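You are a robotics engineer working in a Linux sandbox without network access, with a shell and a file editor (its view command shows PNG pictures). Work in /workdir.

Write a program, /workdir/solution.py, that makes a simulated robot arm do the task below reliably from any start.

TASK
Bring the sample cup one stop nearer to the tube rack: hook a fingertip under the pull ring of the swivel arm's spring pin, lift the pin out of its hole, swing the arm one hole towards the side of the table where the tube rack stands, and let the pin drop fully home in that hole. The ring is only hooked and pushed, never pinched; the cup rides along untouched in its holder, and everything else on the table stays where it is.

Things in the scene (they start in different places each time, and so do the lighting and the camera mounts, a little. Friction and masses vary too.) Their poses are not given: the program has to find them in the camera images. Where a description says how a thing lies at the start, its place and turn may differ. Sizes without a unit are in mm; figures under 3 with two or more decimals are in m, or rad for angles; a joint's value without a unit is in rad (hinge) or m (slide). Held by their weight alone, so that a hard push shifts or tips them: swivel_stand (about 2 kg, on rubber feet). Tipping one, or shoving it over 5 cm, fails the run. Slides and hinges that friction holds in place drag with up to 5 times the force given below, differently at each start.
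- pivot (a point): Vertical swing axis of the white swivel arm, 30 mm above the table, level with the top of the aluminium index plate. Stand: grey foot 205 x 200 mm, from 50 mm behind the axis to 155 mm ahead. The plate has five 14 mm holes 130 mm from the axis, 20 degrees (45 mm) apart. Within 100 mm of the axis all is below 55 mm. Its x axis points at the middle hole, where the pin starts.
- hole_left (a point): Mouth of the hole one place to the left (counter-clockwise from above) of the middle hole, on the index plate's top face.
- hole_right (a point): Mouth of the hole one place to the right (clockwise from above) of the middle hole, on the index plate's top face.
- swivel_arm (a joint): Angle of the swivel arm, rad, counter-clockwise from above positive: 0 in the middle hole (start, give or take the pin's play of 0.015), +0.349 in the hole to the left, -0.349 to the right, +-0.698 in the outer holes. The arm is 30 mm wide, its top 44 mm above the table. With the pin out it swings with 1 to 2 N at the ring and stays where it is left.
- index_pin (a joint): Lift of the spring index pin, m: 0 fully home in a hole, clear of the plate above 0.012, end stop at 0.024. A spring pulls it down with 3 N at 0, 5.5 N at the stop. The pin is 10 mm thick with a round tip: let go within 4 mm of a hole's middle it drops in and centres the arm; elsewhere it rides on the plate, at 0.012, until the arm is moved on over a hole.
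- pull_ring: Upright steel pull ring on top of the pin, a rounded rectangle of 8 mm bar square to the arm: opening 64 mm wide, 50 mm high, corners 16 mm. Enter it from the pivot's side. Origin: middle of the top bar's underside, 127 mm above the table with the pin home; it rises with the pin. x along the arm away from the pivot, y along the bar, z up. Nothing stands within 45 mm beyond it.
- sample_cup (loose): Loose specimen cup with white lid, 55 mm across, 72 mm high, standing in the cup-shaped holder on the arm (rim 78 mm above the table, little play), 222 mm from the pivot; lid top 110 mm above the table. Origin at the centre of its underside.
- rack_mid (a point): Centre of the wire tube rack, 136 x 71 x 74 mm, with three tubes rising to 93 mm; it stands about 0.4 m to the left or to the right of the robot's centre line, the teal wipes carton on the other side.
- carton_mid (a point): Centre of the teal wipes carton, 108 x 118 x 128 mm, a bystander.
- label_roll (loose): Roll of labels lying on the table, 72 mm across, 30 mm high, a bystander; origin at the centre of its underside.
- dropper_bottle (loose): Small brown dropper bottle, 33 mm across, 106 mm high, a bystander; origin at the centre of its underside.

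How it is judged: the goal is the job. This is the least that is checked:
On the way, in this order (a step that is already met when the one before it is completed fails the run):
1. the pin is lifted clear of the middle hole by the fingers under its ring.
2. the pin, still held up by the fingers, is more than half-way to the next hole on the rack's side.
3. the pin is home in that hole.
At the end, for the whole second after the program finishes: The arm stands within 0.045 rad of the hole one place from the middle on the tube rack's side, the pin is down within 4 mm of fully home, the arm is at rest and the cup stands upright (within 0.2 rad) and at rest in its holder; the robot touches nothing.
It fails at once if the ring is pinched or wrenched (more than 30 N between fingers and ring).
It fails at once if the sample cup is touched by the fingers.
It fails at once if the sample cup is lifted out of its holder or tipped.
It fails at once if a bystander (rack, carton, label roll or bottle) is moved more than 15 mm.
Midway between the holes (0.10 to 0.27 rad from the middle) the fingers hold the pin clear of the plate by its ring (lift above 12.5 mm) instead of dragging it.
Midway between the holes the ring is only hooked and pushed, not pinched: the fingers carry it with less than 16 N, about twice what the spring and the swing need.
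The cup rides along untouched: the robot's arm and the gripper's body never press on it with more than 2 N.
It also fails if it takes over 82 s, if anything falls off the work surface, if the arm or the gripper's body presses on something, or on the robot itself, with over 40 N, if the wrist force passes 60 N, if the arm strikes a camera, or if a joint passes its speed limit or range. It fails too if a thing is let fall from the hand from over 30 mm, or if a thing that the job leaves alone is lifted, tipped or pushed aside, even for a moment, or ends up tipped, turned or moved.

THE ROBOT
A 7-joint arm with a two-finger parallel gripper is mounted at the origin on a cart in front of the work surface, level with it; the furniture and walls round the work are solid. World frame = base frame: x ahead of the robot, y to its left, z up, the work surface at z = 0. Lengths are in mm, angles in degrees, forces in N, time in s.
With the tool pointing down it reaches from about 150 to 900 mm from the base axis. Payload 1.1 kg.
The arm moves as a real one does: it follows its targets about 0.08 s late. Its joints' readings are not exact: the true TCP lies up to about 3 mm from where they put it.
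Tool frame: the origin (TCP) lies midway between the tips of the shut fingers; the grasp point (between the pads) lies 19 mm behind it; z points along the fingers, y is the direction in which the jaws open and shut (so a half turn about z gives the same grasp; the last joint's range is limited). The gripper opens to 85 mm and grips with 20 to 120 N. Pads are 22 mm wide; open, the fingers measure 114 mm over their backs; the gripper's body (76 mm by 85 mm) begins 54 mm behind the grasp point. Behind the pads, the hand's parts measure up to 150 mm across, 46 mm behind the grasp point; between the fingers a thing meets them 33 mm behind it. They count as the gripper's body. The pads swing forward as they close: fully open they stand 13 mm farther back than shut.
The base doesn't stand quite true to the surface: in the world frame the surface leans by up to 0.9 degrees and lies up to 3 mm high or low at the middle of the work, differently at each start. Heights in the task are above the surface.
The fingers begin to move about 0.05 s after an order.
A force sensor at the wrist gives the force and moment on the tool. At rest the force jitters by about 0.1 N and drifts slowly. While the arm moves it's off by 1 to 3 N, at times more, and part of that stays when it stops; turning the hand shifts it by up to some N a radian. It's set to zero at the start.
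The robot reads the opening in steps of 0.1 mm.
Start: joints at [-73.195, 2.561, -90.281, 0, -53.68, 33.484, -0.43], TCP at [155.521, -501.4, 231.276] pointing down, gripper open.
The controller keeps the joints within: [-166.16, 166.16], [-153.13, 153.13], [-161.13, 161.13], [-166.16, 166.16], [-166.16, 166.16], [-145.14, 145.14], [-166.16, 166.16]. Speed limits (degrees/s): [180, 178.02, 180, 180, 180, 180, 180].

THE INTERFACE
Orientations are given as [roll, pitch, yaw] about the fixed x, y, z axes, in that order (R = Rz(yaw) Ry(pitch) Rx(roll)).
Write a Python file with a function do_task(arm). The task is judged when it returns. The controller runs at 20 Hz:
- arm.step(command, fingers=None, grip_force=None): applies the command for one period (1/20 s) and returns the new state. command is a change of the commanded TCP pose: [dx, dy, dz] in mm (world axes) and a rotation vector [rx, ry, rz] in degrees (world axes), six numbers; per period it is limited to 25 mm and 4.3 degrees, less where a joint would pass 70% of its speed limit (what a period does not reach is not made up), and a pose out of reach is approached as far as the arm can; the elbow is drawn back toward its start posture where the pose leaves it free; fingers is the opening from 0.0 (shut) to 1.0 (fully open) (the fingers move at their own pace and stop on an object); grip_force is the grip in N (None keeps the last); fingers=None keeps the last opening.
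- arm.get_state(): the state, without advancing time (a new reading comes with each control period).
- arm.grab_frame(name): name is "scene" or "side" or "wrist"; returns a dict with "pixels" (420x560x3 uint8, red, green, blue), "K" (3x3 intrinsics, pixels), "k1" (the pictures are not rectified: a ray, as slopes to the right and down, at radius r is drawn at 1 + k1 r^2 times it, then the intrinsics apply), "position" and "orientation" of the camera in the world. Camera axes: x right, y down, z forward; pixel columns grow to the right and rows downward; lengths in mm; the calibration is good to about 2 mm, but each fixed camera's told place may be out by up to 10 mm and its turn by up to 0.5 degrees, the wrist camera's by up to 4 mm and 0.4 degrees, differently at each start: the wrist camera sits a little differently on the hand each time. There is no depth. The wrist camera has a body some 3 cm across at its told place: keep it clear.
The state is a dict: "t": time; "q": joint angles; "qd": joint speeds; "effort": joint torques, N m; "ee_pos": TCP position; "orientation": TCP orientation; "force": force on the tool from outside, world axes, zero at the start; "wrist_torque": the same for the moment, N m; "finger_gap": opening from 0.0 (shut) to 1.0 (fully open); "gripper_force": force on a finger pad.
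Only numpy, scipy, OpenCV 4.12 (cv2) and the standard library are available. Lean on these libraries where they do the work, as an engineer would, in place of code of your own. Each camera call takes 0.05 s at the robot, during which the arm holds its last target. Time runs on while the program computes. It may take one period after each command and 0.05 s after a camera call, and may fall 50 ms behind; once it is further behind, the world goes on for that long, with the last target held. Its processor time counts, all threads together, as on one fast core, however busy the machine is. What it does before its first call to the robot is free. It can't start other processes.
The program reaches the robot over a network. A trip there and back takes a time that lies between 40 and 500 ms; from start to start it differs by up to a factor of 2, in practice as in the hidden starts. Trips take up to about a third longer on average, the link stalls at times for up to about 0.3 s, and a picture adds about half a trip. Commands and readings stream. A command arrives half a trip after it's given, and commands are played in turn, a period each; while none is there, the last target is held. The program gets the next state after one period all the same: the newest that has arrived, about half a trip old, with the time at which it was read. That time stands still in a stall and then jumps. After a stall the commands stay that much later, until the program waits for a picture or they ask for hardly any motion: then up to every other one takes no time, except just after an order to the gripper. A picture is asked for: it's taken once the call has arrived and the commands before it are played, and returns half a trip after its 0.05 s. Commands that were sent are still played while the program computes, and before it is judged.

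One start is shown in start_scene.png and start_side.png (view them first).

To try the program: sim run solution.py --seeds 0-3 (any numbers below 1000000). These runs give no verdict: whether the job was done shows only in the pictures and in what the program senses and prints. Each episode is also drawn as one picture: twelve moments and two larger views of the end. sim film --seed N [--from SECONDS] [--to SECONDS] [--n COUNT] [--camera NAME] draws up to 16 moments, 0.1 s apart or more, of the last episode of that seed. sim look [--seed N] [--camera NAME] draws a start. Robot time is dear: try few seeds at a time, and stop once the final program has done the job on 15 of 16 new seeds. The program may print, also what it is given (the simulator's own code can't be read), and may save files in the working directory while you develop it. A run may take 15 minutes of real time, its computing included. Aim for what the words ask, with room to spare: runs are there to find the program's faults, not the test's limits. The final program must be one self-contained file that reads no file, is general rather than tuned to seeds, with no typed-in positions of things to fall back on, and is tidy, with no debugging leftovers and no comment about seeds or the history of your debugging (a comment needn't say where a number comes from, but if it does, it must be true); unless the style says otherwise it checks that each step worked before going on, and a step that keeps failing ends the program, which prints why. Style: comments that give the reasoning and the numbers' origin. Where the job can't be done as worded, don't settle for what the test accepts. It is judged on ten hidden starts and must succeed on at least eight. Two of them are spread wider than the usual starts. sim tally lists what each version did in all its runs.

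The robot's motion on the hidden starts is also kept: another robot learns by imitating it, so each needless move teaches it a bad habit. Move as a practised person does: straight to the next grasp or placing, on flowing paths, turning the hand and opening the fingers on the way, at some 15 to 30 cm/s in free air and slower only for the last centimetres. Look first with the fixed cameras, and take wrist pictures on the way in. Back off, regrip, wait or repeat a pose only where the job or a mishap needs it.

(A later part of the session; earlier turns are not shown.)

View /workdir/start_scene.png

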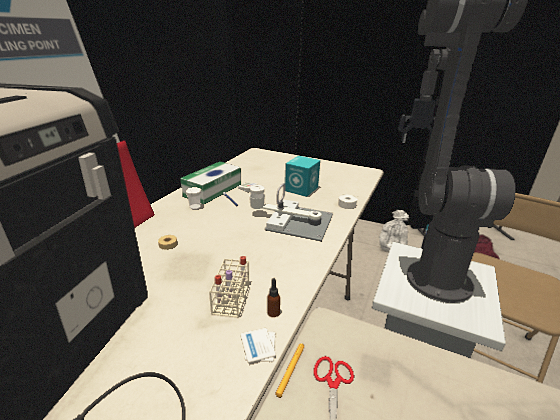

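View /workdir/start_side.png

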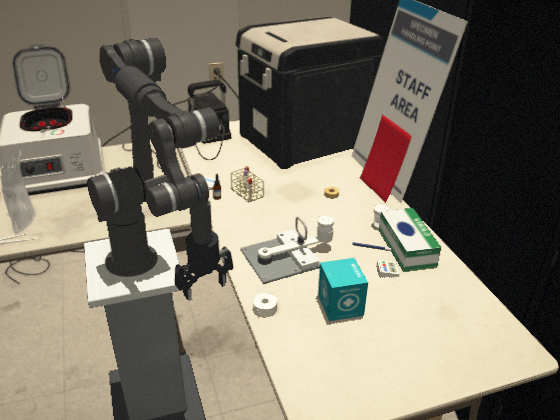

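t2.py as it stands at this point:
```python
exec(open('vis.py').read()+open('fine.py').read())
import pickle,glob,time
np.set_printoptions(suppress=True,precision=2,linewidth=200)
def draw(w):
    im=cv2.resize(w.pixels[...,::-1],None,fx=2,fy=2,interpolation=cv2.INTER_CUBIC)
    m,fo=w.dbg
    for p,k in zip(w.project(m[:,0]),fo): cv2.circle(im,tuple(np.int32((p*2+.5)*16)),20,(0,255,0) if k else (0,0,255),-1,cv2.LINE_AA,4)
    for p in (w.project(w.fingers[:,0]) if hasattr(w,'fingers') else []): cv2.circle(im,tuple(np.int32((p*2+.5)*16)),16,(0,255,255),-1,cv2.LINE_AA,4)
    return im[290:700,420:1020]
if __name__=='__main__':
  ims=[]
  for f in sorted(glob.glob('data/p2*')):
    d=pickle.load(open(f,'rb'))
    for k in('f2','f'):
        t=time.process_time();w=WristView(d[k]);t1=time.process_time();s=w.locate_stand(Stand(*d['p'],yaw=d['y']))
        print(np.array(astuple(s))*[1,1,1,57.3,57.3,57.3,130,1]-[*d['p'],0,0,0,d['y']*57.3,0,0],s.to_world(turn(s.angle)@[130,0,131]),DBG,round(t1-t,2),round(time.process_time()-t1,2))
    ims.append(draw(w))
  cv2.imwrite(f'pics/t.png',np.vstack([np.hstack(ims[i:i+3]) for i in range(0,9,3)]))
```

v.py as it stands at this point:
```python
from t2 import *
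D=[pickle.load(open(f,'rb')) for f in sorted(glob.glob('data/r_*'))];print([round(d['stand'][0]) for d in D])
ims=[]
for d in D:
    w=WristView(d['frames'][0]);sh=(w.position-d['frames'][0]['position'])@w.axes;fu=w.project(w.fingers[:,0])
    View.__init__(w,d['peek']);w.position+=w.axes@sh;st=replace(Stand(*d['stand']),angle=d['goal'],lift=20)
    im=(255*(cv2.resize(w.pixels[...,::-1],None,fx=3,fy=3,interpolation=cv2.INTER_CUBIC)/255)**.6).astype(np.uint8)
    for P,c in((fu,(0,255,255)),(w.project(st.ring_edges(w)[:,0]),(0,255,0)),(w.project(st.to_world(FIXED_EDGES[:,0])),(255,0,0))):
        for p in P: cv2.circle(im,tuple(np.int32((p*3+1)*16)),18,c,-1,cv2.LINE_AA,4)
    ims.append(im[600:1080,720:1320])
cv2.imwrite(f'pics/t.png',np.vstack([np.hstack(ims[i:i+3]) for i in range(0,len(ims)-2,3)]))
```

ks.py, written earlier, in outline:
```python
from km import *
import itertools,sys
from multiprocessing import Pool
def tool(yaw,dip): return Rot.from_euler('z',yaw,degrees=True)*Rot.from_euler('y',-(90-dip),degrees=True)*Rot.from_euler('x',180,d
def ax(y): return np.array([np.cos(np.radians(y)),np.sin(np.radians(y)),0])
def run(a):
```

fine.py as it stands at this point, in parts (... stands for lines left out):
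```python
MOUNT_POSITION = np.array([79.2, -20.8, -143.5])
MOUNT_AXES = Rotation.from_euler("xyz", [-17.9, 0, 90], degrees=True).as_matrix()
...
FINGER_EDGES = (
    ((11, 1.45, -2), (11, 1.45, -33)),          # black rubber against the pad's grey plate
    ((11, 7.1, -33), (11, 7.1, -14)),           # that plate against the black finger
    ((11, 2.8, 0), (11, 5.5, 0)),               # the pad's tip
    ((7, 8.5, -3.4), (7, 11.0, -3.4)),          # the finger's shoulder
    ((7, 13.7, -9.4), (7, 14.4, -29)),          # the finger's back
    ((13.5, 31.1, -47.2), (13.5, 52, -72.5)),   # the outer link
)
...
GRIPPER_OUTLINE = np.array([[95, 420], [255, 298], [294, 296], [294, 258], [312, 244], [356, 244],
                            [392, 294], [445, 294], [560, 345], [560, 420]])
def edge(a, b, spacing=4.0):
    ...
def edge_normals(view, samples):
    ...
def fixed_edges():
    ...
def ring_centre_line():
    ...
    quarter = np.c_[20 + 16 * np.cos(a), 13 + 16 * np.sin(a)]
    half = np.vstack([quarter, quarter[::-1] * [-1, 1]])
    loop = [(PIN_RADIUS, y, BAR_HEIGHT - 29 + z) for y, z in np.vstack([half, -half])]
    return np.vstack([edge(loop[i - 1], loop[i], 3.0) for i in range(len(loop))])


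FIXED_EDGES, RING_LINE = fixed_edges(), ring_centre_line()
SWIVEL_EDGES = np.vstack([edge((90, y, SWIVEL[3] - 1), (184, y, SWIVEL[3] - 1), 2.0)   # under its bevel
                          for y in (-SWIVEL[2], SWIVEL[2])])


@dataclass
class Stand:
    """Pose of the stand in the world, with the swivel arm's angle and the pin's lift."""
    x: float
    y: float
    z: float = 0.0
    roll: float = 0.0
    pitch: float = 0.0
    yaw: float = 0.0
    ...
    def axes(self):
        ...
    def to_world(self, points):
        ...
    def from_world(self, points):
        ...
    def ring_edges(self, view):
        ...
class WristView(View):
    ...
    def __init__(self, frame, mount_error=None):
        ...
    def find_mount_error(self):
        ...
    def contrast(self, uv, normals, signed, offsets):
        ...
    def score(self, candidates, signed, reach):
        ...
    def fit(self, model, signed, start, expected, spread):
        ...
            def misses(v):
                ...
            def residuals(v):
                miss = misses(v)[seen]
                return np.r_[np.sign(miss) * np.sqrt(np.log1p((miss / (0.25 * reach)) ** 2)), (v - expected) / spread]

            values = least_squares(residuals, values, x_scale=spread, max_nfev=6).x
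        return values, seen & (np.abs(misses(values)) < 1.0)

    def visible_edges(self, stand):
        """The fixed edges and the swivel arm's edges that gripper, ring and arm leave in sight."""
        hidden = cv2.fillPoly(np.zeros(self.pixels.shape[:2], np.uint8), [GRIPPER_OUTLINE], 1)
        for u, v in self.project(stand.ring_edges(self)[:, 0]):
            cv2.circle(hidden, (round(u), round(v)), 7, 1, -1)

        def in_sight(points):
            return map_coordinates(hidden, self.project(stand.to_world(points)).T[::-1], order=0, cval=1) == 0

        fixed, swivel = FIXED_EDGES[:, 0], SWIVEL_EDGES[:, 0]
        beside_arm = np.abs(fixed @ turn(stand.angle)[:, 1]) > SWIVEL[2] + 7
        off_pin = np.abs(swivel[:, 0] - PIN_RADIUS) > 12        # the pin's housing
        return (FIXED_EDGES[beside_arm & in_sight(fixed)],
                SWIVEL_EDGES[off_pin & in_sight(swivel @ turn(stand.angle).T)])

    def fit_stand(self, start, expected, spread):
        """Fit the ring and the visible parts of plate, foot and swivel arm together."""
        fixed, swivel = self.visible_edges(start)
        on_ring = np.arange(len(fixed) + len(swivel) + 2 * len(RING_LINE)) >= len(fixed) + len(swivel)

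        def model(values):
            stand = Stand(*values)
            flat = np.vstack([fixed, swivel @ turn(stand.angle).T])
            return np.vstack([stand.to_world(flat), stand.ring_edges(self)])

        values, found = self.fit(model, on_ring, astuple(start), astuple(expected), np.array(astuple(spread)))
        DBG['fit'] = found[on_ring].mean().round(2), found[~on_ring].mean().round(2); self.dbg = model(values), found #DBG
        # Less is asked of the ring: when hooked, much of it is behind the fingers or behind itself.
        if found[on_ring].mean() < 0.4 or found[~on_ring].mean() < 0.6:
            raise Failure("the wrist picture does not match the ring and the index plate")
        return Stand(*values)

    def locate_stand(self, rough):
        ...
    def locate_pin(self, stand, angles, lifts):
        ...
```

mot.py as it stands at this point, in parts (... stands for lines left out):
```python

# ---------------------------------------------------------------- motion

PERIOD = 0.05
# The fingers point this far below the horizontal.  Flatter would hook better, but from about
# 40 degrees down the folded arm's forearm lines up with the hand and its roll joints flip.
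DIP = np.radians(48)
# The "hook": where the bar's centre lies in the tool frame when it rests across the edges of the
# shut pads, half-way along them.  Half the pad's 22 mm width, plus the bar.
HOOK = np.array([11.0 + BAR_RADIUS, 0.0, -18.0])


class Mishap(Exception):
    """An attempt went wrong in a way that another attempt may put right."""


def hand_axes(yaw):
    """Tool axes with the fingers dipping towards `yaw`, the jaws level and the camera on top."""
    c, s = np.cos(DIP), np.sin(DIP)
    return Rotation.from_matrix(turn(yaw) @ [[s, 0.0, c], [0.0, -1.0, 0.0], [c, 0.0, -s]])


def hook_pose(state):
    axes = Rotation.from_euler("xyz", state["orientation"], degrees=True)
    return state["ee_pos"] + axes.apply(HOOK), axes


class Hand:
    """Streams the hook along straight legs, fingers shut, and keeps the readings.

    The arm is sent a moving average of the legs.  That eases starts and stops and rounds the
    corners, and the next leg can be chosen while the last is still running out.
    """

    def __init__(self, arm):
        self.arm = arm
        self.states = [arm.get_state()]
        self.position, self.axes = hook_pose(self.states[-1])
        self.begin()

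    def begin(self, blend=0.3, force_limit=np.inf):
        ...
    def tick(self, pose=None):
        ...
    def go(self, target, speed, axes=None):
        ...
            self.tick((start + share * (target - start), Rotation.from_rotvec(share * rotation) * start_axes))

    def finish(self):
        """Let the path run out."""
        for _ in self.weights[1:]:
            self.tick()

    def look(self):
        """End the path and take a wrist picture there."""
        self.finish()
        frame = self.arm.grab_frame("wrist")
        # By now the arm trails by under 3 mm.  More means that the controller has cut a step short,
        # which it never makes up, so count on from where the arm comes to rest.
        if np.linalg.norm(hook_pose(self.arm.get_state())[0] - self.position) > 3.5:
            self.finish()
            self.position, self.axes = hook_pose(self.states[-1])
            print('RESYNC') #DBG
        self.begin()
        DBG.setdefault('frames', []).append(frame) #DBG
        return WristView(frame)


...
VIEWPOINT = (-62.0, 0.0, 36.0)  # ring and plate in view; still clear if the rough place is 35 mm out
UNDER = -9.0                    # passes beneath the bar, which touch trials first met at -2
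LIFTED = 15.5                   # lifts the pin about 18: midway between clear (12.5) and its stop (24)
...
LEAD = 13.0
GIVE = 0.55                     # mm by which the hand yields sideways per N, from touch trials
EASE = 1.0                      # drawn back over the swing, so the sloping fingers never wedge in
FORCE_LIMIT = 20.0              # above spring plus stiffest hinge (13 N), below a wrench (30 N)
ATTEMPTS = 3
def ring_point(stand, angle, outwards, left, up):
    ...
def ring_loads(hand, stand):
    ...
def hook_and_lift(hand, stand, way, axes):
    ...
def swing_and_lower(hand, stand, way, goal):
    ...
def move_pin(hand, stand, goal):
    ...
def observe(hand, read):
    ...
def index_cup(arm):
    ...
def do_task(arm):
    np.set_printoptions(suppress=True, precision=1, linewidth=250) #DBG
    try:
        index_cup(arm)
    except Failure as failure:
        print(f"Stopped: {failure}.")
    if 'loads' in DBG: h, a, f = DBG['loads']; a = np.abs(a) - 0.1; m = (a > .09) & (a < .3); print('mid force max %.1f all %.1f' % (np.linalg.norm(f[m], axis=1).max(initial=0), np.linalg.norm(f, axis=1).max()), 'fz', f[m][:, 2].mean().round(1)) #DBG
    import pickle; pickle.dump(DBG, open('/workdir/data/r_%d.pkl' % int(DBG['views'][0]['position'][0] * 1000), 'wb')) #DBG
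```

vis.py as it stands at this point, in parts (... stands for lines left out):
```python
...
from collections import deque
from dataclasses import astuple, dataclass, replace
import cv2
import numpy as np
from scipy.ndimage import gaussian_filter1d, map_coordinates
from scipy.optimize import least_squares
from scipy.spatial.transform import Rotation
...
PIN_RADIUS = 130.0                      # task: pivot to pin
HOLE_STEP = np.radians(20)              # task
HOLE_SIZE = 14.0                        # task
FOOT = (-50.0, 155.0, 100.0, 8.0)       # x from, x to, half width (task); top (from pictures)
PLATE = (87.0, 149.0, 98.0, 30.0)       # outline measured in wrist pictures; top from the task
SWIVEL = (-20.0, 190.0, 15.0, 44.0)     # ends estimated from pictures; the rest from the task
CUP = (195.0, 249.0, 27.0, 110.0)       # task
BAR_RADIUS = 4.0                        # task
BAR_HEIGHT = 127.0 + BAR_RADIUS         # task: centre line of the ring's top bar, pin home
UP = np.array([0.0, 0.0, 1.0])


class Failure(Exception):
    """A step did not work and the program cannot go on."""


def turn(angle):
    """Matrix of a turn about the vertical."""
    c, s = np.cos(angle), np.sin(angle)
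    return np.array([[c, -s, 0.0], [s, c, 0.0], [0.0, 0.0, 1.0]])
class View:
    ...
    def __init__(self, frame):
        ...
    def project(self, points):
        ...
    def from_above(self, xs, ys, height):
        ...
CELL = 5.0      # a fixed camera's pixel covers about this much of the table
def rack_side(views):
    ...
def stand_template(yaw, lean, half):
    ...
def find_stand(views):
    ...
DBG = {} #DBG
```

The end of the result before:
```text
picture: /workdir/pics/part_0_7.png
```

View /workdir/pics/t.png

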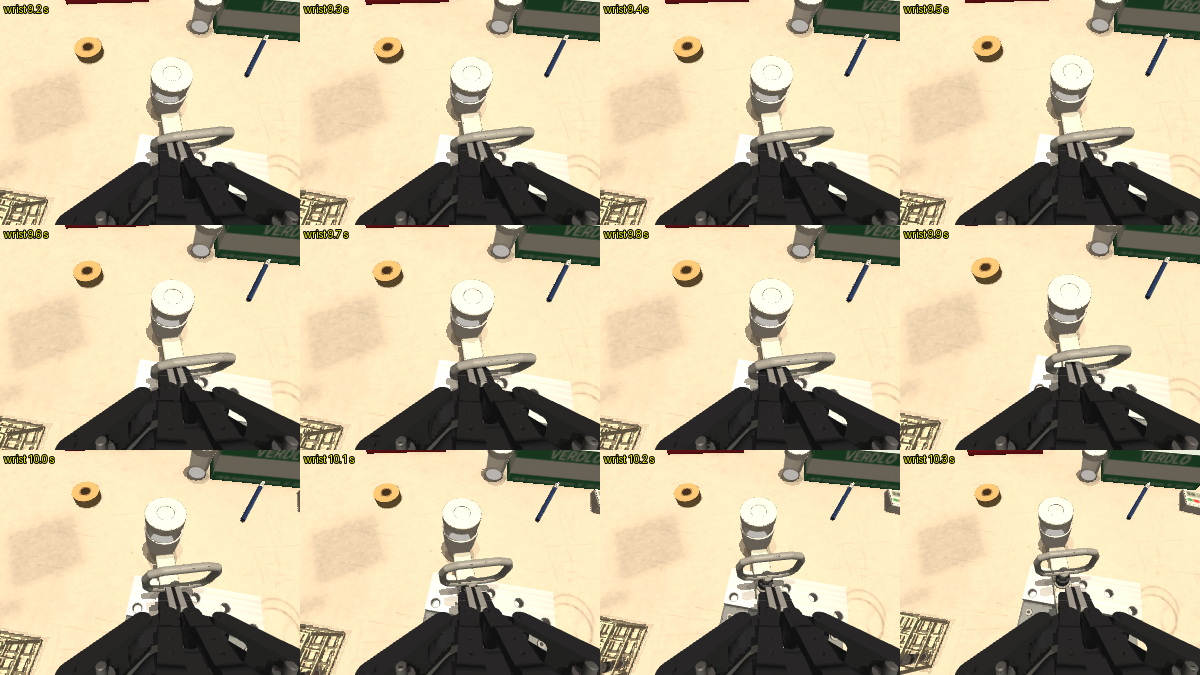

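```bash
cd /workdir; cat > v.py <<'E'
from t2 import *
D=[pickle.load(open(f,'rb')) for f in sorted(glob.glob('data/r_*'))]
ims=[]
for d in D:
    if len(d['frames'])<3: continue
    w=WristView(d['frames'][0]);st=Stand(*d['stand'])
    print([st.from_world(f['position']).round(1) for f in (d['peek'],*d['frames'])])
    for fr in (d['peek'],d['frames'][1],d['frames'][2]):
        ims.append((255*(cv2.resize(fr['pixels'][150:330,220:420,::-1],None,fx=3,fy=3,interpolation=cv2.INTER_CUBIC)/255)**.8).astype(np.uint8))
cv2.imwrite(f'pics/t.png',np.vstack([np.hstack(ims[i:i+3]) for i in range(0,len(ims)-2,3)]))
E
python3 v.py; grep -n peek mot.py
```

View /workdir/pics/t.png

```text
[array([ 80.1,  72.4, 285.6]), array([ 19.2,  20.2, 299.4]), array([ 28.8,  39.4, 309.3]), array([ 30.4,  40.9, 310.4])]
[array([ 79.3,  74.1, 285.8]), array([ 30.6,  -3.2, 299.1]), array([ 26.8,  37. , 307.2]), array([ 29.3,  40.5, 310.9])]
156:    if PEEK: hand.finish(); hand.finish(); DBG['peek'] = hand.arm.grab_frame('wrist') #DBG
```

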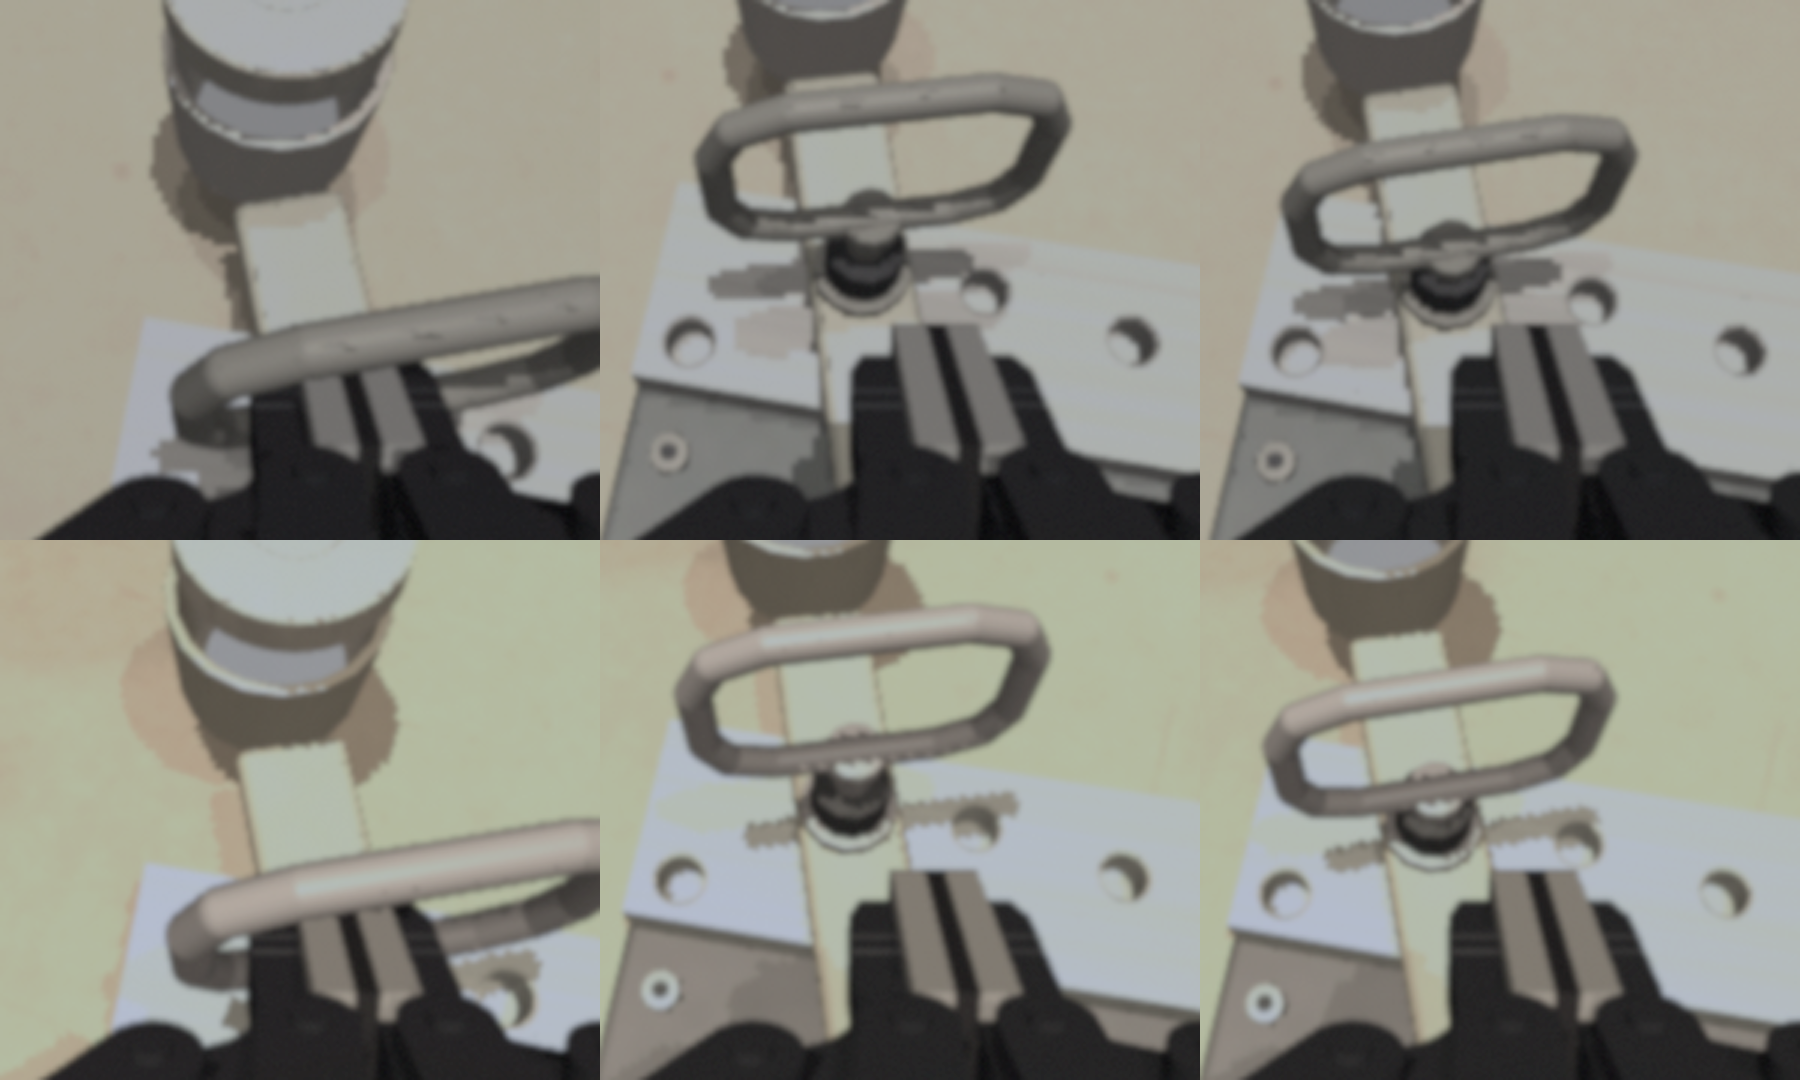

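```bash
cd /workdir; cat > ks2.py <<'E'
from ks import *
H=np.array([15,0,-18.])/1000
def run(a):
    x,y,yaw,sd,d0,dd,pw=a
    piv=np.array([x,y,0])/1000;q=q0.copy();p0,R0=fk(q)[:2];p0=p0+R0@H
    rp=lambda ang,o,l,u:piv+Rot.from_euler('z',yaw+ang,degrees=True).apply([130+o,l,131+u])/1000
    hy=yaw+sd*10;path=[];p1=rp(0,-62,0,36);p2=rp(0,0,sd*13,-9)
    r=(tool(hy,d0)*Rot.from_matrix(R0).inv()).as_rotvec()
    for u in np.linspace(0,1,40): path.append((p0+(p1-p0)*u,Rot.from_rotvec(r*u)*Rot.from_matrix(R0)))
    for u in np.linspace(0,1,8): path.append((p1+(p2-p1)*u,tool(hy,d0)))
    for u in np.linspace(0,1,11): path.append((rp(sd*20*u,-u,sd*13,17),tool(hy,d0+dd*u**pw)))
    Q=[];S=[]
    for p,R in path:
        for k in range(3):
            pp,RR,J,_=fk(q);e=np.r_[p-R.apply(H)-pp,(R*Rot.from_matrix(RR).inv()).as_rotvec()]
            q=q+J.T@np.linalg.solve(J@J.T+1e-6*np.eye(6),e)
        Q.append(q);S.append(np.linalg.svd(J)[1][-1])
    Q=np.degrees(Q);W=Q[48:]
    return min(S)*100,(np.maximum.accumulate(W[:,2])-W[:,2]).max(),(W[:,1]-np.minimum.accumulate(W[:,1])).max(),np.abs(np.diff(W,axis=0)).max()*10,np.abs(np.diff(Q[:40],axis=0)).max()*39/(np.linalg.norm(p1-p0)/.28)
with Pool(4) as P:
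    for d in((48,0,1),(48,1.5,1.3),(48,2.5,1),(48,2.5,1.3),(48,3,1),(47,3,1)):
        A=list(itertools.product((390,450,520),(-170,-60,0,60,170),(-25,-12,0,12,25),(1,-1),*[[x] for x in d]))
        r=np.array(P.map(run,A));print(d,*[np.percentile(c,[0,50,80,100]) for c in r.T])
E
OMP_NUM_THREADS=1 python3 ks2.py
```

```text
(48, 0, 1) [ 4.13  8.87 12.78 23.23] [0.   1.11 3.9  6.08] [0.   0.   0.56 4.89] [ 4.51 11.16 20.49 30.72] [ 32.85  57.29  70.92 103.56]
(48, 1.5, 1.3) [ 4.13  9.02 13.23 23.31] [0.   0.04 2.58 5.24] [0.   0.   1.1  4.94] [ 4.89 14.54 21.63 30.21] [ 32.85  57.29  70.92 103.56]
(48, 2.5, 1) [ 4.13  9.02 13.26 23.37] [0.   0.   1.71 4.67] [0.   0.   1.47 5.  ] [ 4.72 13.29 23.23 31.51] [ 32.85  57.29  70.92 103.56]
(48, 2.5, 1.3) [ 4.13  9.02 13.26 23.37] [0.   0.   1.71 4.67] [0.   0.   1.46 5.  ] [ 4.62 15.47 22.45 30.64] [ 32.85  57.29  70.92 103.56]
(48, 3, 1) [ 4.13  9.02 13.26 23.4 ] [0.   0.   1.28 4.38] [0.   0.01 1.65 5.04] [ 4.83 14.11 24.36 32.1 ] [ 32.85  57.29  70.92 103.56]
(47, 3, 1) [ 3.49  8.59 12.99 23.34] [0.   0.   1.31 4.43] [0.   0.02 1.61 5.03] [ 4.82 14.17 25.88 35.8 ] [ 37.    59.16  73.37 108.71]
```

```bash
cd /workdir; python3 - <<'E'
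s=open('fine.py').read()
a=s.index('SWIVEL_EDGES = ');b=s.index('\n\n@dataclass');s=s[:a]+s[b:]
a=s.index('    def visible_edges');b=s.index("        values, found = self.fit(model")
s=s[:a]+'''    def visible_edges(self, stand):
        """Those of the fixed edges that gripper, ring and swivel arm leave in sight."""
        hidden = cv2.fillPoly(np.zeros(self.pixels.shape[:2], np.uint8), [GRIPPER_OUTLINE], 1)
        for u, v in self.project(stand.ring_edges(self)[:, 0]):
            cv2.circle(hidden, (round(u), round(v)), 7, 1, -1)
        uv = self.project(stand.to_world(FIXED_EDGES[:, 0]))
        beside_arm = np.abs(FIXED_EDGES[:, 0] @ turn(stand.angle)[:, 1]) > SWIVEL[2] + 7
        return FIXED_EDGES[beside_arm & (map_coordinates(hidden, uv.T[::-1], order=0, cval=1) == 0)]

    def fit_stand(self, start, expected, spread):
        """Fit the ring and the visible parts of the plate and foot together."""
        fixed = self.visible_edges(start)
        on_ring = np.arange(len(fixed) + 2 * len(RING_LINE)) >= len(fixed)

        def model(values):
            stand = Stand(*values)
            return np.vstack([stand.to_world(fixed), stand.ring_edges(self)])

'''+s[b:]
open('fine.py','w').write(s)

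s=open('mot.py').read()
s=s.replace('''

class Mishap''','''# Each joint's axis and a point on it with all joints at zero, fitted to logged joints and poses.
JOINT_AXES = np.array([[0, 0, 1], [0, 1, 0], [0, -1, 0], [0, 0, 1], [0, -1, 0], [0, 1, 0], [0, 0, 1]], float)
JOINT_POINTS = np.array([[0, 0, 0], [0, 0, 272.6], [0, 0, 668.9], [0, 12, 0],
                         [0, 0, 1105.8], [0, 0, 1234.5], [0, 3.9, 0]])
ELBOW = 2
ELBOW_SLACK = np.radians(0.27)      # logged swings showed 0.2 to 0.4 degrees


class Mishap''')
s=s.replace('''class Hand:''','''def jacobian(q, point):
    """Motion of `point` on the hand (mm) and turn of the hand, per rad of each joint."""
    axes, origin, columns = np.eye(3), np.zeros(3), []
    for angle, axis, centre in zip(q, JOINT_AXES, JOINT_POINTS):
        columns.append(np.r_[np.cross(axes @ axis, point - origin - axes @ centre), axes @ axis])
        turned = axes @ Rotation.from_rotvec(angle * axis).as_matrix()
        axes, origin = turned, origin + (axes - turned) @ centre
    return np.array(columns).T


def less_elbow_slack(state, points):
    """The targets that take the hook through `points` while it is loaded.

    The elbow has been opening since the viewpoint.  Where a loaded path makes it close again,
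    friction leaves it a little behind, which would raise the pin by 4 to 8 mm, up to its stop.
    """
    q, place = np.radians(state["q"]), hook_pose(state)[0]
    widest, targets = q[ELBOW], []
    for point in points:
        columns = jacobian(q, place)
        q, place = q + np.linalg.pinv(columns) @ np.r_[point - place, 0, 0, 0], point
        widest = max(widest, q[ELBOW])
        targets.append(point - columns[:3, ELBOW] * min(widest - q[ELBOW], ELBOW_SLACK))
    return targets


class Hand:''')
s=s.replace('''        self.position, self.axes = hook_pose(self.states[-1])
        self.begin()
''','''        self.position, self.axes = hook_pose(self.states[-1])
        self.mount_error = None
        self.begin()
''',1)
s=s[:s.index('    def look(self)')]+'''    def look(self, read):
        """End the path and return read(wrist picture), with a fresh picture if one cannot be read."""
        self.finish()
        for tries_left in reversed(range(ATTEMPTS)):
            try:
                view = WristView(self.arm.grab_frame("wrist"), self.mount_error)
                self.mount_error = view.mount_error     # later the ring may hide the fingertips
                return read(view)
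            except Failure:
                if not tries_left:
                    raise

    def recount(self):
        """After a long move and a look: take up any step that the controller cut short.

        It never makes those up.  An arm that merely trails is within 4 mm by now.
        """
        if np.linalg.norm(hook_pose(self.arm.get_state())[0] - self.position) > 4.0:
            self.finish()
            self.position, self.axes = hook_pose(self.states[-1])
            print('RESYNC') #DBG


# ---------------------------------------------------------------- the job

# Places of the hook, as (outwards, to the left, up) from the middle of the bar with the pin home.
VIEWPOINT = (-62.0, 0.0, 36.0)  # ring and plate in view; still clear if the rough place is 35 mm out
UNDER = -9.0                    # passes beneath the bar, which touch trials first met at -2
LIFTED = 18.0                   # about midway between clear of the plate (12.5) and the stop (24)
# The hand keeps the yaw that the swivel arm has at mid-swing, which spares the wrist a wide sweep.
# Touch trials put the ring's leading side against the fingers when they are 18 mm off centre at
# the start of the swing and 14 mm at its end.  Hooked just short of that they go in freely, and
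# if a stiff hinge makes the ring slip back they soon push on its side.
LEAD = 13.0
FORCE_LIMIT = 20.0              # above spring plus stiffest hinge (13 N), below a wrench (30 N)


def ring_point(stand, angle, outwards=0.0, left=0.0, up=0.0):
    """World position of a place given relative to the ring, the swivel arm being at `angle`."""
    return stand.to_world(turn(angle) @ [PIN_RADIUS + outwards, left, BAR_HEIGHT + up])


def spring_felt(hand, stand):
    """Whether the readings so far show the pin's spring (3 N or more) pulling on the fingers.

    The sensor's zero shifts as the arm moves, so it is taken just before the hook meets the bar.
    """
    places = stand.from_world(np.array([hook_pose(s)[0] for s in hand.states]))
    pulls = -np.array([s["force"][2] for s in hand.states])
    at_bar = ((np.hypot(places[:, 0], places[:, 1]) > PIN_RADIUS - 3)
              & (places[:, 2] > BAR_HEIGHT + stand.lift + UNDER / 2))
    if not at_bar.any():
        return False
    first = at_bar.argmax()
    return pulls[-1] - np.median(pulls[max(first - 5, 0):first + 1]) > 2.0


def hook_and_lift(hand, stand, lead, axes):
    """Slide the fingertips under the bar and raise it."""
    under = ring_point(stand, stand.angle, 0, lead, stand.lift + UNDER)
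    hand.go(under + 0.25 * (hand.position - under), 150, axes)
    hand.go(under, 70)
    hand.go(ring_point(stand, stand.angle, 0, lead, LIFTED), 32)
    # Readings come late, but the pull usually shows just as the lift ends.  Swinging without it
    # could mean pushing against a locked pin, so wait out the slowest link and a stall if need be.
    for _ in range(round(1.5 / PERIOD)):
        if spring_felt(hand, stand):
            DBG['waited'] = _ #DBG
            return
        hand.tick()
    raise Mishap("the fingers did not feel the pin's spring")


def swing(hand, stand, lead, goal):
    """Carry the ring along its arc to `goal`; returns the stand as it is seen there, pin still up."""
    arc = [ring_point(stand, angle, 0, lead, LIFTED) for angle in np.linspace(stand.angle, goal, 9)]
    for target in less_elbow_slack(hand.states[-1], arc)[1:]:
        hand.go(target, 60)
        DBG['n'] = DBG.get('n', 0) + 1 #DBG
        if PEEK and DBG['n'] in (3, 5): hand.finish(); DBG.setdefault('mid', []).append(hand.arm.raw('wrist')) #DBG
    return hand.look(lambda view: view.locate_pin(stand, goal + np.arange(-0.15, 0.151, 0.01), (13, 16, 19, 22)))


def lower(hand, stand, lead, goal):
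    """Bring the pin over its hole and let it down until the fingers are free of the bar.

    A stiff hinge leaves it up to 10 mm short: the ring slips, the hand yields, the stand creeps.
    """
    aim = goal + np.sign(lead) * 0.7 / PIN_RADIUS       # the hand yields a little more on restarting
    over = hand.position + ring_point(stand, aim) - ring_point(stand, stand.angle)
    hand.go(over, 30)
    # Down by the lift and the joints' slack; drawing back as well frees the ring's side.
    hand.go(over + ring_point(stand, goal, -3.0, 0, UNDER - stand.lift) - ring_point(stand, goal), 40)


def move_pin(hand, stand, goal):
    """One attempt at taking the pin to the hole at `goal`; returns the stand as seen afterwards."""
    way = 1 if goal > stand.angle else -1
    hand.begin(force_limit=FORCE_LIMIT)
    try:
        hook_and_lift(hand, stand, way * LEAD, hand_axes(stand.yaw + goal / 2))
        stand = swing(hand, stand, way * LEAD, goal)
        print('HELD err mm %.1f lift %.1f' % ((stand.angle - goal) * 130 * np.sign(goal), stand.lift), 'moved', (np.array(astuple(stand)) - DBG['stand'])[[0, 1, 2, 5]] * [1, 1, 1, 57.3], *DBG['fit'], 'waited', DBG['waited']) #DBG
        lower(hand, stand, way * LEAD, goal)
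        angle = goal
    except Failure as mishap:
        print(f"Backing out: {mishap}.")
        x, y, _ = stand.from_world(hook_pose(hand.states[-1])[0])
        angle = np.arctan2(y, x) - way * LEAD / PIN_RADIUS
        hand.begin()
        hand.go(ring_point(stand, angle, -15.0, way * LEAD / 2), 40)    # sets the pin down gently
    hand.force_limit = np.inf
    hand.go(ring_point(stand, angle, *VIEWPOINT), 150)
    return hand.look(lambda view: view.locate_pin(stand, angle + np.arange(-0.45, 0.451, 0.015), (0, 4, 8, 12)))


def index_cup(arm):
    views = [View(arm.grab_frame(name)) for name in ("scene", "side")]
    DBG['views'] = [vars(v) for v in views] #DBG
    goal = rack_side(views) * HOLE_STEP
    pivot, yaw = find_stand(views)
    rough = Stand(*pivot, yaw=yaw)
    DBG['rough'] = astuple(rough); DBG['goal'] = goal #DBG

    # The straight line stays above the tallest bystander (128 mm); the fingers shut on the way.
    hand = Hand(arm)
    hand.begin(blend=0.7)
    hand.go(ring_point(rough, 0.0, *VIEWPOINT), 280, hand_axes(yaw + goal / 2))
    stand = hand.look(lambda view: view.locate_stand(rough))
    hand.recount()
    DBG['stand'] = astuple(stand); print('side', np.sign(goal), 'stand', np.array(astuple(stand)) * [1, 1, 1, 57.3, 57.3, 57.3, 130, 1], 'rough err', np.array([rough.x - stand.x, rough.y - stand.y, 57.3 * (yaw - stand.yaw)]), 'ncc %.2f' % DBG['coarse'][0], *DBG['fingers'], *DBG['fit']) #DBG

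    for _ in range(ATTEMPTS):
        stand = move_pin(hand, stand, goal)
        print('END err mm %.1f lift %.1f' % ((stand.angle - goal) * 130 * np.sign(goal), stand.lift), 'moved', (np.array(astuple(stand)) - DBG['stand'])[[0, 1, 2, 5]] * [1, 1, 1, 57.3], *DBG['fit']) #DBG
        # In its hole the pin has 0.015 rad of play; on the plate it would stand 12 mm high.
        if abs(stand.angle - goal) < 0.035 and stand.lift < 2.5:
            print(f"Done: the pin is home with the arm at {stand.angle:+.3f} rad.")
            return
        print(f"Not home: the arm is at {stand.angle:+.3f} rad and the pin {stand.lift:.1f} mm up.")
    raise Failure(f"the pin is not in its new hole after {ATTEMPTS} attempts")


def do_task(arm):
    np.set_printoptions(suppress=True, precision=1, linewidth=250); arm = Spy(arm) #DBG
    try:
        index_cup(arm)
    except Failure as failure:
        print(f"Stopped: {failure}.")
    report() #DBG
'''
a=s.index('class Mishap');b=s.index('def hand_axes');s=s[:a]+s[b:];s=s.replace('Mishap(','Failure(').replace('PERIOD = 0.05\n','PERIOD = 0.05\nATTEMPTS = 3\n')
open('mot.py','w').write(s)
s=open('vis.py').read().replace('A step did not work and the program cannot go on.','A step did not work.');open('vis.py','w').write(s)
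E
cat > spy.py <<'E'
class Spy:
    def __init__(s,a): s.step,s.get_state,s.raw=a.step,a.get_state,a.grab_frame
    def grab_frame(s,n):
        f=s.raw(n)
        if n=='wrist':DBG.setdefault('frames',[]).append(f)
        return f
def report():
    import pickle; pickle.dump(DBG, open('/workdir/data/r_%d.pkl' % int(DBG['views'][0]['position'][0] * 1000), 'wb'))
    if 'stand' not in DBG: return
    d=DBG;st=Stand(*d['stand']);g=np.sign(d['goal'])
    P=st.from_world(np.array([l[1] for l in d['log']]));A=np.arctan2(P[:,1],P[:,0]);M=np.c_[np.hypot(P[:,0],P[:,1])-130.65,g*A*130-13,P[:,2]-131]
    F=np.array([l[2]['force'] for l in d['log']]);a=np.argmax((M[:,0]>-8)&(M[:,0]<5)&(np.abs(M[:,1])<8)&(M[:,2]<0));F=F-F[a-3:a+1].mean(0)
    m=(np.arange(len(M))>a)&(M[:,1]>11)&(M[:,1]<41)&(M[:,0]>-5)&(M[:,2]>8);H=st.yaw+A
    if m.any():print('MID r %.1f..%.1f z %.1f..%.1f drag %.1f fz %.1f..%.1f |F| %.1f all %.1f'%(M[m,0].min(),M[m,0].max(),M[m,2].min(),M[m,2].max(),np.median((g*(F[:,0]*np.sin(H)-F[:,1]*np.cos(H)))[m]),F[m,2].min(),F[m,2].max(),np.linalg.norm(F[m],axis=1).max(),np.linalg.norm(F[a:],axis=1).max()))
    for f,an in zip(d.get('mid',[]),(3/8,5/8)):
        try:s=WristView(f,WristView(d['frames'][0]).mount_error).locate_pin(st,d['goal']*an+np.arange(-.1,.101,.01),(13,16,19,22));print('  mid angle %.2f lift %.1f'%(s.angle,s.lift),(np.array(astuple(s))-d['stand'])[:3],*DBG['fit'])
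        except Failure:print('  mid unfit',DBG['fit'])
E
mkdir -p old; mv data/r_* old/;(cat vis.py fine.py mot.py spy.py; echo PEEK=1) > dev.py; for s in 1-2 4 7-8 12-13; do sim run dev.py --seeds $s | grep -v -e drawn -e printed -e ' run$'; done
```

```text
seed 1: stopped at 8.39 s: the program stopped with an error, or used up its computing time (8.39 s, 0.06 s of it while the program computed)
  peaks (forces smoothed over 0.04 s; joint_speed as a share of its limit): {'wrist_N': 8.38, 'joint_speed': 0.22}
    Traceback (most recent call last):
      File "/workdir/dev.py", line 608, in do_task
        index_cup(arm)
        ~~~~~~~~~^^^^^
      File "/workdir/dev.py", line 595, in index_cup
        stand = move_pin(hand, stand, goal)
      File "/workdir/dev.py", line 563, in move_pin
        stand = swing(hand, stand, way * LEAD, goal)
      File "/workdir/dev.py", line 542, in swing
        return hand.look(lambda view: view.locate_pin(stand, goal + np.arange(-0.15, 0.151, 0.01), (13, 16, 19, 22)))
               ~~~~~~~~~^^^^^^^^^^^^^^^^^^^^^^^^^^^^^^^^^^^^^^^^^^^^^^^^^^^^^^^^^^^^^^^^^^^^^^^^^^^^^^^^^^^^^^^^^^^^^
      File "/workdir/dev.py", line 469, in look
        return read(view)
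      File "/workdir/dev.py", line 542, in <lambda>
        return hand.look(lambda view: view.locate_pin(stand, goal + np.arange(-0.15, 0.151, 0.01), (13, 16, 19, 22)))
                                      ~~~~~~~~~~~~~~~^^^^^^^^^^^^^^^^^^^^^^^^^^^^^^^^^^^^^^^^^^^^^^^^^^^^^^^^^^^^^^^
      File "/workdir/dev.py", line 344, in locate_pin
        fixed, _ = self.visible_edges(replace(stand, angle=np.mean(angles), lift=np.mean(lifts)))
        ^^^^^^^^
    ValueError: too many values to unpack (expected 2)
    side 1.0 stand [440.8 -12.9   3.   -0.3   0.9  16.1  -0.2   0. ] rough err [ 3.5  1.8 -1.1] ncc 0.77 [-3.5 -0.8 -1. ] 1.0 0.84 0.93
seed 2: stopped at 9.40 s: the program stopped with an error, or used up its computing time (9.4 s, 0.07 s of it while the program computed)
  peaks (forces smoothed over 0.04 s; joint_speed as a share of its limit): {'wrist_N': 9.07, 'joint_speed': 0.38}
    Traceback (most recent call last):
      File "/workdir/dev.py", line 608, in do_task
        index_cup(arm)
        ~~~~~~~~~^^^^^
      File "/workdir/dev.py", line 595, in index_cup
        stand = move_pin(hand, stand, goal)
      File "/workdir/dev.py", line 563, in move_pin
        stand = swing(hand, stand, way * LEAD, goal)
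      File "/workdir/dev.py", line 542, in swing
        return hand.look(lambda view: view.locate_pin(stand, goal + np.arange(-0.15, 0.151, 0.01), (13, 16, 19, 22)))
               ~~~~~~~~~^^^^^^^^^^^^^^^^^^^^^^^^^^^^^^^^^^^^^^^^^^^^^^^^^^^^^^^^^^^^^^^^^^^^^^^^^^^^^^^^^^^^^^^^^^^^^
      File "/workdir/dev.py", line 469, in look
        return read(view)
      File "/workdir/dev.py", line 542, in <lambda>
        return hand.look(lambda view: view.locate_pin(stand, goal + np.arange(-0.15, 0.151, 0.01), (13, 16, 19, 22)))
                                      ~~~~~~~~~~~~~~~^^^^^^^^^^^^^^^^^^^^^^^^^^^^^^^^^^^^^^^^^^^^^^^^^^^^^^^^^^^^^^^
      File "/workdir/dev.py", line 344, in locate_pin
        fixed, _ = self.visible_edges(replace(stand, angle=np.mean(angles), lift=np.mean(lifts)))
        ^^^^^^^^
    ValueError: too many values to unpack (expected 2)
    side -1.0 stand [426.8 -27.2   0.9   0.4  -0.2 -13.7   0.2   0. ] rough err [-5.  23.3 -1.3] ncc 0.68 [-3.6  1.9 -2.4] 0.83 0.74 0.96
seed 4: stopped at 8.84 s: the program stopped with an error, or used up its computing time (8.84 s, 0.06 s of it while the program computed)
  peaks (forces smoothed over 0.04 s; joint_speed as a share of its limit): {'wrist_N': 9.56, 'joint_speed': 0.29}
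    Traceback (most recent call last):
      File "/workdir/dev.py", line 608, in do_task
        index_cup(arm)
        ~~~~~~~~~^^^^^
      File "/workdir/dev.py", line 595, in index_cup
        stand = move_pin(hand, stand, goal)
      File "/workdir/dev.py", line 563, in move_pin
        stand = swing(hand, stand, way * LEAD, goal)
      File "/workdir/dev.py", line 542, in swing
        return hand.look(lambda view: view.locate_pin(stand, goal + np.arange(-0.15, 0.151, 0.01), (13, 16, 19, 22)))
               ~~~~~~~~~^^^^^^^^^^^^^^^^^^^^^^^^^^^^^^^^^^^^^^^^^^^^^^^^^^^^^^^^^^^^^^^^^^^^^^^^^^^^^^^^^^^^^^^^^^^^^
      File "/workdir/dev.py", line 469, in look
        return read(view)
      File "/workdir/dev.py", line 542, in <lambda>
        return hand.look(lambda view: view.locate_pin(stand, goal + np.arange(-0.15, 0.151, 0.01), (13, 16, 19, 22)))
                                      ~~~~~~~~~~~~~~~^^^^^^^^^^^^^^^^^^^^^^^^^^^^^^^^^^^^^^^^^^^^^^^^^^^^^^^^^^^^^^^
      File "/workdir/dev.py", line 344, in locate_pin
        fixed, _ = self.visible_edges(replace(stand, angle=np.mean(angles), lift=np.mean(lifts)))
        ^^^^^^^^
    ValueError: too many values to unpack (expected 2)
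    side 1.0 stand [502.8  99.4   6.9  -0.6   0.2 -13.5   0.1  -0. ] rough err [-3.5 -0.8 -1.5] ncc 0.67 [-1.1  2.   2.7] 0.92 0.86 0.93
seed 7: stopped at 9.83 s: the program stopped with an error, or used up its computing time (9.83 s, 0.07 s of it while the program computed)
  peaks (forces smoothed over 0.04 s; joint_speed as a share of its limit): {'wrist_N': 8.94, 'joint_speed': 0.26}
    Traceback (most recent call last):
      File "/workdir/dev.py", line 608, in do_task
        index_cup(arm)
        ~~~~~~~~~^^^^^
      File "/workdir/dev.py", line 595, in index_cup
        stand = move_pin(hand, stand, goal)
      File "/workdir/dev.py", line 563, in move_pin
        stand = swing(hand, stand, way * LEAD, goal)
      File "/workdir/dev.py", line 542, in swing
        return hand.look(lambda view: view.locate_pin(stand, goal + np.arange(-0.15, 0.151, 0.01), (13, 16, 19, 22)))
               ~~~~~~~~~^^^^^^^^^^^^^^^^^^^^^^^^^^^^^^^^^^^^^^^^^^^^^^^^^^^^^^^^^^^^^^^^^^^^^^^^^^^^^^^^^^^^^^^^^^^^^
      File "/workdir/dev.py", line 469, in look
        return read(view)
      File "/workdir/dev.py", line 542, in <lambda>
        return hand.look(lambda view: view.locate_pin(stand, goal + np.arange(-0.15, 0.151, 0.01), (13, 16, 19, 22)))
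                                      ~~~~~~~~~~~~~~~^^^^^^^^^^^^^^^^^^^^^^^^^^^^^^^^^^^^^^^^^^^^^^^^^^^^^^^^^^^^^^^
      File "/workdir/dev.py", line 344, in locate_pin
        fixed, _ = self.visible_edges(replace(stand, angle=np.mean(angles), lift=np.mean(lifts)))
        ^^^^^^^^
    ValueError: too many values to unpack (expected 2)
    side 1.0 stand [445.2   8.2   5.3   0.1  -0.3  -8.8  -0.6   0. ] rough err [-9.5  7.5 -0.2] ncc 0.70 [-2.   0.8 -1.2] 0.94 0.84 0.95
seed 8: stopped at 8.99 s: the program stopped with an error, or used up its computing time (8.99 s, 0.07 s of it while the program computed)
  peaks (forces smoothed over 0.04 s; joint_speed as a share of its limit): {'wrist_N': 9.15, 'joint_speed': 0.25}
    Traceback (most recent call last):
      File "/workdir/dev.py", line 608, in do_task
        index_cup(arm)
        ~~~~~~~~~^^^^^
      File "/workdir/dev.py", line 595, in index_cup
        stand = move_pin(hand, stand, goal)
      File "/workdir/dev.py", line 563, in move_pin
        stand = swing(hand, stand, way * LEAD, goal)
      File "/workdir/dev.py", line 542, in swing
        return hand.look(lambda view: view.locate_pin(stand, goal + np.arange(-0.15, 0.151, 0.01), (13, 16, 19, 22)))
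               ~~~~~~~~~^^^^^^^^^^^^^^^^^^^^^^^^^^^^^^^^^^^^^^^^^^^^^^^^^^^^^^^^^^^^^^^^^^^^^^^^^^^^^^^^^^^^^^^^^^^^^
      File "/workdir/dev.py", line 469, in look
        return read(view)
      File "/workdir/dev.py", line 542, in <lambda>
        return hand.look(lambda view: view.locate_pin(stand, goal + np.arange(-0.15, 0.151, 0.01), (13, 16, 19, 22)))
                                      ~~~~~~~~~~~~~~~^^^^^^^^^^^^^^^^^^^^^^^^^^^^^^^^^^^^^^^^^^^^^^^^^^^^^^^^^^^^^^^
      File "/workdir/dev.py", line 344, in locate_pin
        fixed, _ = self.visible_edges(replace(stand, angle=np.mean(angles), lift=np.mean(lifts)))
        ^^^^^^^^
    ValueError: too many values to unpack (expected 2)
    side 1.0 stand [412.2  89.6   3.9  -0.5   0.2  10.2   0.7  -0. ] rough err [  6.  -12.8  -1.2] ncc 0.71 [-3.1  0.5 -0.4] 0.81 0.81 0.94
seed 12: stopped at 9.51 s: the program stopped with an error, or used up its computing time (9.51 s, 0.07 s of it while the program computed)
  peaks (forces smoothed over 0.04 s; joint_speed as a share of its limit): {'wrist_N': 10.22, 'joint_speed': 0.35}
    Traceback (most recent call last):
      File "/workdir/dev.py", line 608, in do_task
        index_cup(arm)
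        ~~~~~~~~~^^^^^
      File "/workdir/dev.py", line 595, in index_cup
        stand = move_pin(hand, stand, goal)
      File "/workdir/dev.py", line 563, in move_pin
        stand = swing(hand, stand, way * LEAD, goal)
      File "/workdir/dev.py", line 542, in swing
        return hand.look(lambda view: view.locate_pin(stand, goal + np.arange(-0.15, 0.151, 0.01), (13, 16, 19, 22)))
               ~~~~~~~~~^^^^^^^^^^^^^^^^^^^^^^^^^^^^^^^^^^^^^^^^^^^^^^^^^^^^^^^^^^^^^^^^^^^^^^^^^^^^^^^^^^^^^^^^^^^^^
      File "/workdir/dev.py", line 469, in look
        return read(view)
      File "/workdir/dev.py", line 542, in <lambda>
        return hand.look(lambda view: view.locate_pin(stand, goal + np.arange(-0.15, 0.151, 0.01), (13, 16, 19, 22)))
                                      ~~~~~~~~~~~~~~~^^^^^^^^^^^^^^^^^^^^^^^^^^^^^^^^^^^^^^^^^^^^^^^^^^^^^^^^^^^^^^^
      File "/workdir/dev.py", line 344, in locate_pin
        fixed, _ = self.visible_edges(replace(stand, angle=np.mean(angles), lift=np.mean(lifts)))
        ^^^^^^^^
    ValueError: too many values to unpack (expected 2)
    side -1.0 stand [491.2 121.8   6.1  -0.   -0.9 -10.3  -0.1  -0. ] rough err [-10.5  -3.5   1.3] ncc 0.67 [-1.3  2.  -1.4] 0.84 0.9 0.97
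seed 13: stopped at 9.70 s: the program stopped with an error, or used up its computing time (9.7 s, 0.07 s of it while the program computed)
  peaks (forces smoothed over 0.04 s; joint_speed as a share of its limit): {'wrist_N': 10.04, 'joint_speed': 0.36}
    Traceback (most recent call last):
      File "/workdir/dev.py", line 608, in do_task
        index_cup(arm)
        ~~~~~~~~~^^^^^
      File "/workdir/dev.py", line 595, in index_cup
        stand = move_pin(hand, stand, goal)
      File "/workdir/dev.py", line 563, in move_pin
        stand = swing(hand, stand, way * LEAD, goal)
      File "/workdir/dev.py", line 542, in swing
        return hand.look(lambda view: view.locate_pin(stand, goal + np.arange(-0.15, 0.151, 0.01), (13, 16, 19, 22)))
               ~~~~~~~~~^^^^^^^^^^^^^^^^^^^^^^^^^^^^^^^^^^^^^^^^^^^^^^^^^^^^^^^^^^^^^^^^^^^^^^^^^^^^^^^^^^^^^^^^^^^^^
      File "/workdir/dev.py", line 469, in look
        return read(view)
      File "/workdir/dev.py", line 542, in <lambda>
        return hand.look(lambda view: view.locate_pin(stand, goal + np.arange(-0.15, 0.151, 0.01), (13, 16, 19, 22)))
                                      ~~~~~~~~~~~~~~~^^^^^^^^^^^^^^^^^^^^^^^^^^^^^^^^^^^^^^^^^^^^^^^^^^^^^^^^^^^^^^^
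      File "/workdir/dev.py", line 344, in locate_pin
        fixed, _ = self.visible_edges(replace(stand, angle=np.mean(angles), lift=np.mean(lifts)))
        ^^^^^^^^
    ValueError: too many values to unpack (expected 2)
    side -1.0 stand [476.4 117.    6.4  -0.1   0.1  -7.7  -0.9   0. ] rough err [-5.8 -1.3 -1.3] ncc 0.65 [-2.4  4.1 -1.1] 0.74 0.83 0.91
```

```bash
cd /workdir; sed -i 's/fixed, _ = self.visible_edges/fixed = self.visible_edges/' fine.py; (cat vis.py fine.py mot.py spy.py; echo PEEK=1) > dev.py; R(){ sim run dev.py --seeds $1 | grep -v -e drawn -e printed -e ' run$'; }; R 1 | tee /tmp/o; grep -q Traceback /tmp/o || for s in 2 4 7-8; do R $s; done
```

```text
seed 1: ran (11.86 s, 0.41 s of it while the program computed)
  peaks (forces smoothed over 0.04 s; joint_speed as a share of its limit): {'wrist_N': 8.38, 'joint_speed': 0.22}
    side 1.0 stand [440.8 -12.9   3.   -0.3   0.9  16.1  -0.2   0. ] rough err [ 3.5  1.8 -1.1] ncc 0.77 [-3.5 -0.8 -1. ] 1.0 0.84 0.93
    HELD err mm -2.0 lift 13.7 moved [ 1.1  0.7  0.9 -0.1] 0.67 1.0 waited 0
    END err mm 1.9 lift 0.3 moved [ 0.4  0.5  0.  -0.1] 0.89 0.96
    Done: the pin is home with the arm at +0.364 rad.
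    MID r -2.0..-1.2 z 14.9..16.0 drag 1.5 fz -4.7..-3.7 |F| 7.4 all 8.3
      mid angle 0.14 lift 15.9 [0.7 0.7 0.8] 0.7 0.96
      mid angle 0.21 lift 13.7 [0.9 0.4 0.5] 0.7 0.97
seed 2: ran (13.45 s, 0.48 s of it while the program computed)
  peaks (forces smoothed over 0.04 s; joint_speed as a share of its limit): {'wrist_N': 9.69, 'joint_speed': 0.38}
    side -1.0 stand [426.8 -27.2   0.9   0.4  -0.2 -13.7   0.2   0. ] rough err [-5.  23.3 -1.3] ncc 0.68 [-3.6  1.9 -2.4] 0.83 0.74 0.96
    HELD err mm -5.2 lift 21.5 moved [ 0.1 -1.4 -1.6  0. ] 0.59 0.98 waited 0
    END err mm 1.6 lift 0.1 moved [ 0.3 -1.8 -0.4 -0.1] 0.73 0.94
    Done: the pin is home with the arm at -0.361 rad.
    MID r 0.6..0.7 z 19.6..19.7 drag 4.6 fz -5.1..-4.8 |F| 7.4 all 9.2
      mid angle -0.10 lift 20.6 [-0.1 -1.3 -0.3] 0.51 1.0
      mid angle -0.18 lift 20.8 [-0.1 -1.4 -0.5] 0.57 1.0
seed 4: ran (12.4 s, 0.38 s of it while the program computed)
  peaks (forces smoothed over 0.04 s; joint_speed as a share of its limit): {'wrist_N': 10.08, 'joint_speed': 0.29}
    side 1.0 stand [502.8  99.4   6.9  -0.6   0.2 -13.5   0.1  -0. ] rough err [-3.5 -0.8 -1.5] ncc 0.67 [-1.1  2.   2.7] 0.92 0.86 0.93
    HELD err mm -2.6 lift 18.3 moved [ 0.5 -0.2  0.3  0.1] 0.72 1.0 waited 0
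    END err mm -0.3 lift 0.1 moved [ 1.9  0.9  0.1 -0.1] 0.91 0.96
    Done: the pin is home with the arm at +0.347 rad.
    MID r -0.5..-0.2 z 18.0..18.7 drag 2.3 fz -4.8..-4.4 |F| 8.9 all 9.8
      mid angle 0.10 lift 21.3 [ 0.3 -0.5 -0.1] 0.64 0.97
      mid angle 0.20 lift 19.2 [ 0.4 -0.4  0.1] 0.69 1.0
seed 7: ran (13.63 s, 0.41 s of it while the program computed)
  peaks (forces smoothed over 0.04 s; joint_speed as a share of its limit): {'wrist_N': 8.94, 'joint_speed': 0.26}
    side 1.0 stand [445.2   8.2   5.3   0.1  -0.3  -8.8  -0.6   0. ] rough err [-9.5  7.5 -0.2] ncc 0.70 [-2.   0.8 -1.2] 0.94 0.84 0.95
    HELD err mm -5.5 lift 13.2 moved [0.7 0.7 1.1 0.1] 0.6 1.0 waited 0
    END err mm 0.1 lift -0.1 moved [0.4 0.2 0.3 0. ] 0.87 0.93
    Done: the pin is home with the arm at +0.350 rad.
    MID r -2.2..-0.9 z 15.4..17.8 drag 4.0 fz -4.7..-4.3 |F| 7.0 all 8.6
      mid angle 0.08 lift 17.9 [0.4 0.1 0.5] 0.69 1.0
      mid angle 0.17 lift 17.0 [0.5 0.3 0.8] 0.69 1.0
seed 8: ran (12.84 s, 0.38 s of it while the program computed)
  peaks (forces smoothed over 0.04 s; joint_speed as a share of its limit): {'wrist_N': 9.15, 'joint_speed': 0.25}
    side 1.0 stand [412.2  89.6   3.9  -0.5   0.2  10.2   0.7  -0. ] rough err [  6.  -12.8  -1.2] ncc 0.71 [-3.1  0.5 -0.4] 0.81 0.81 0.94
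    HELD err mm -9.5 lift 18.9 moved [1.9 4.6 0.9 0.4] 0.66 1.0 waited 0
    END err mm 0.5 lift 0.4 moved [1.7 4.7 0.5 0.5] 0.88 0.91
    Done: the pin is home with the arm at +0.353 rad.
    MID r -1.1..0.3 z 17.3..19.6 drag 4.2 fz -4.9..-4.2 |F| 8.9 all 8.9
      mid angle 0.09 lift 16.8 [0.3 1.3 1.1] 0.64 1.0
      mid angle 0.18 lift 17.1 [0.6 1.5 1. ] 0.64 1.0
```

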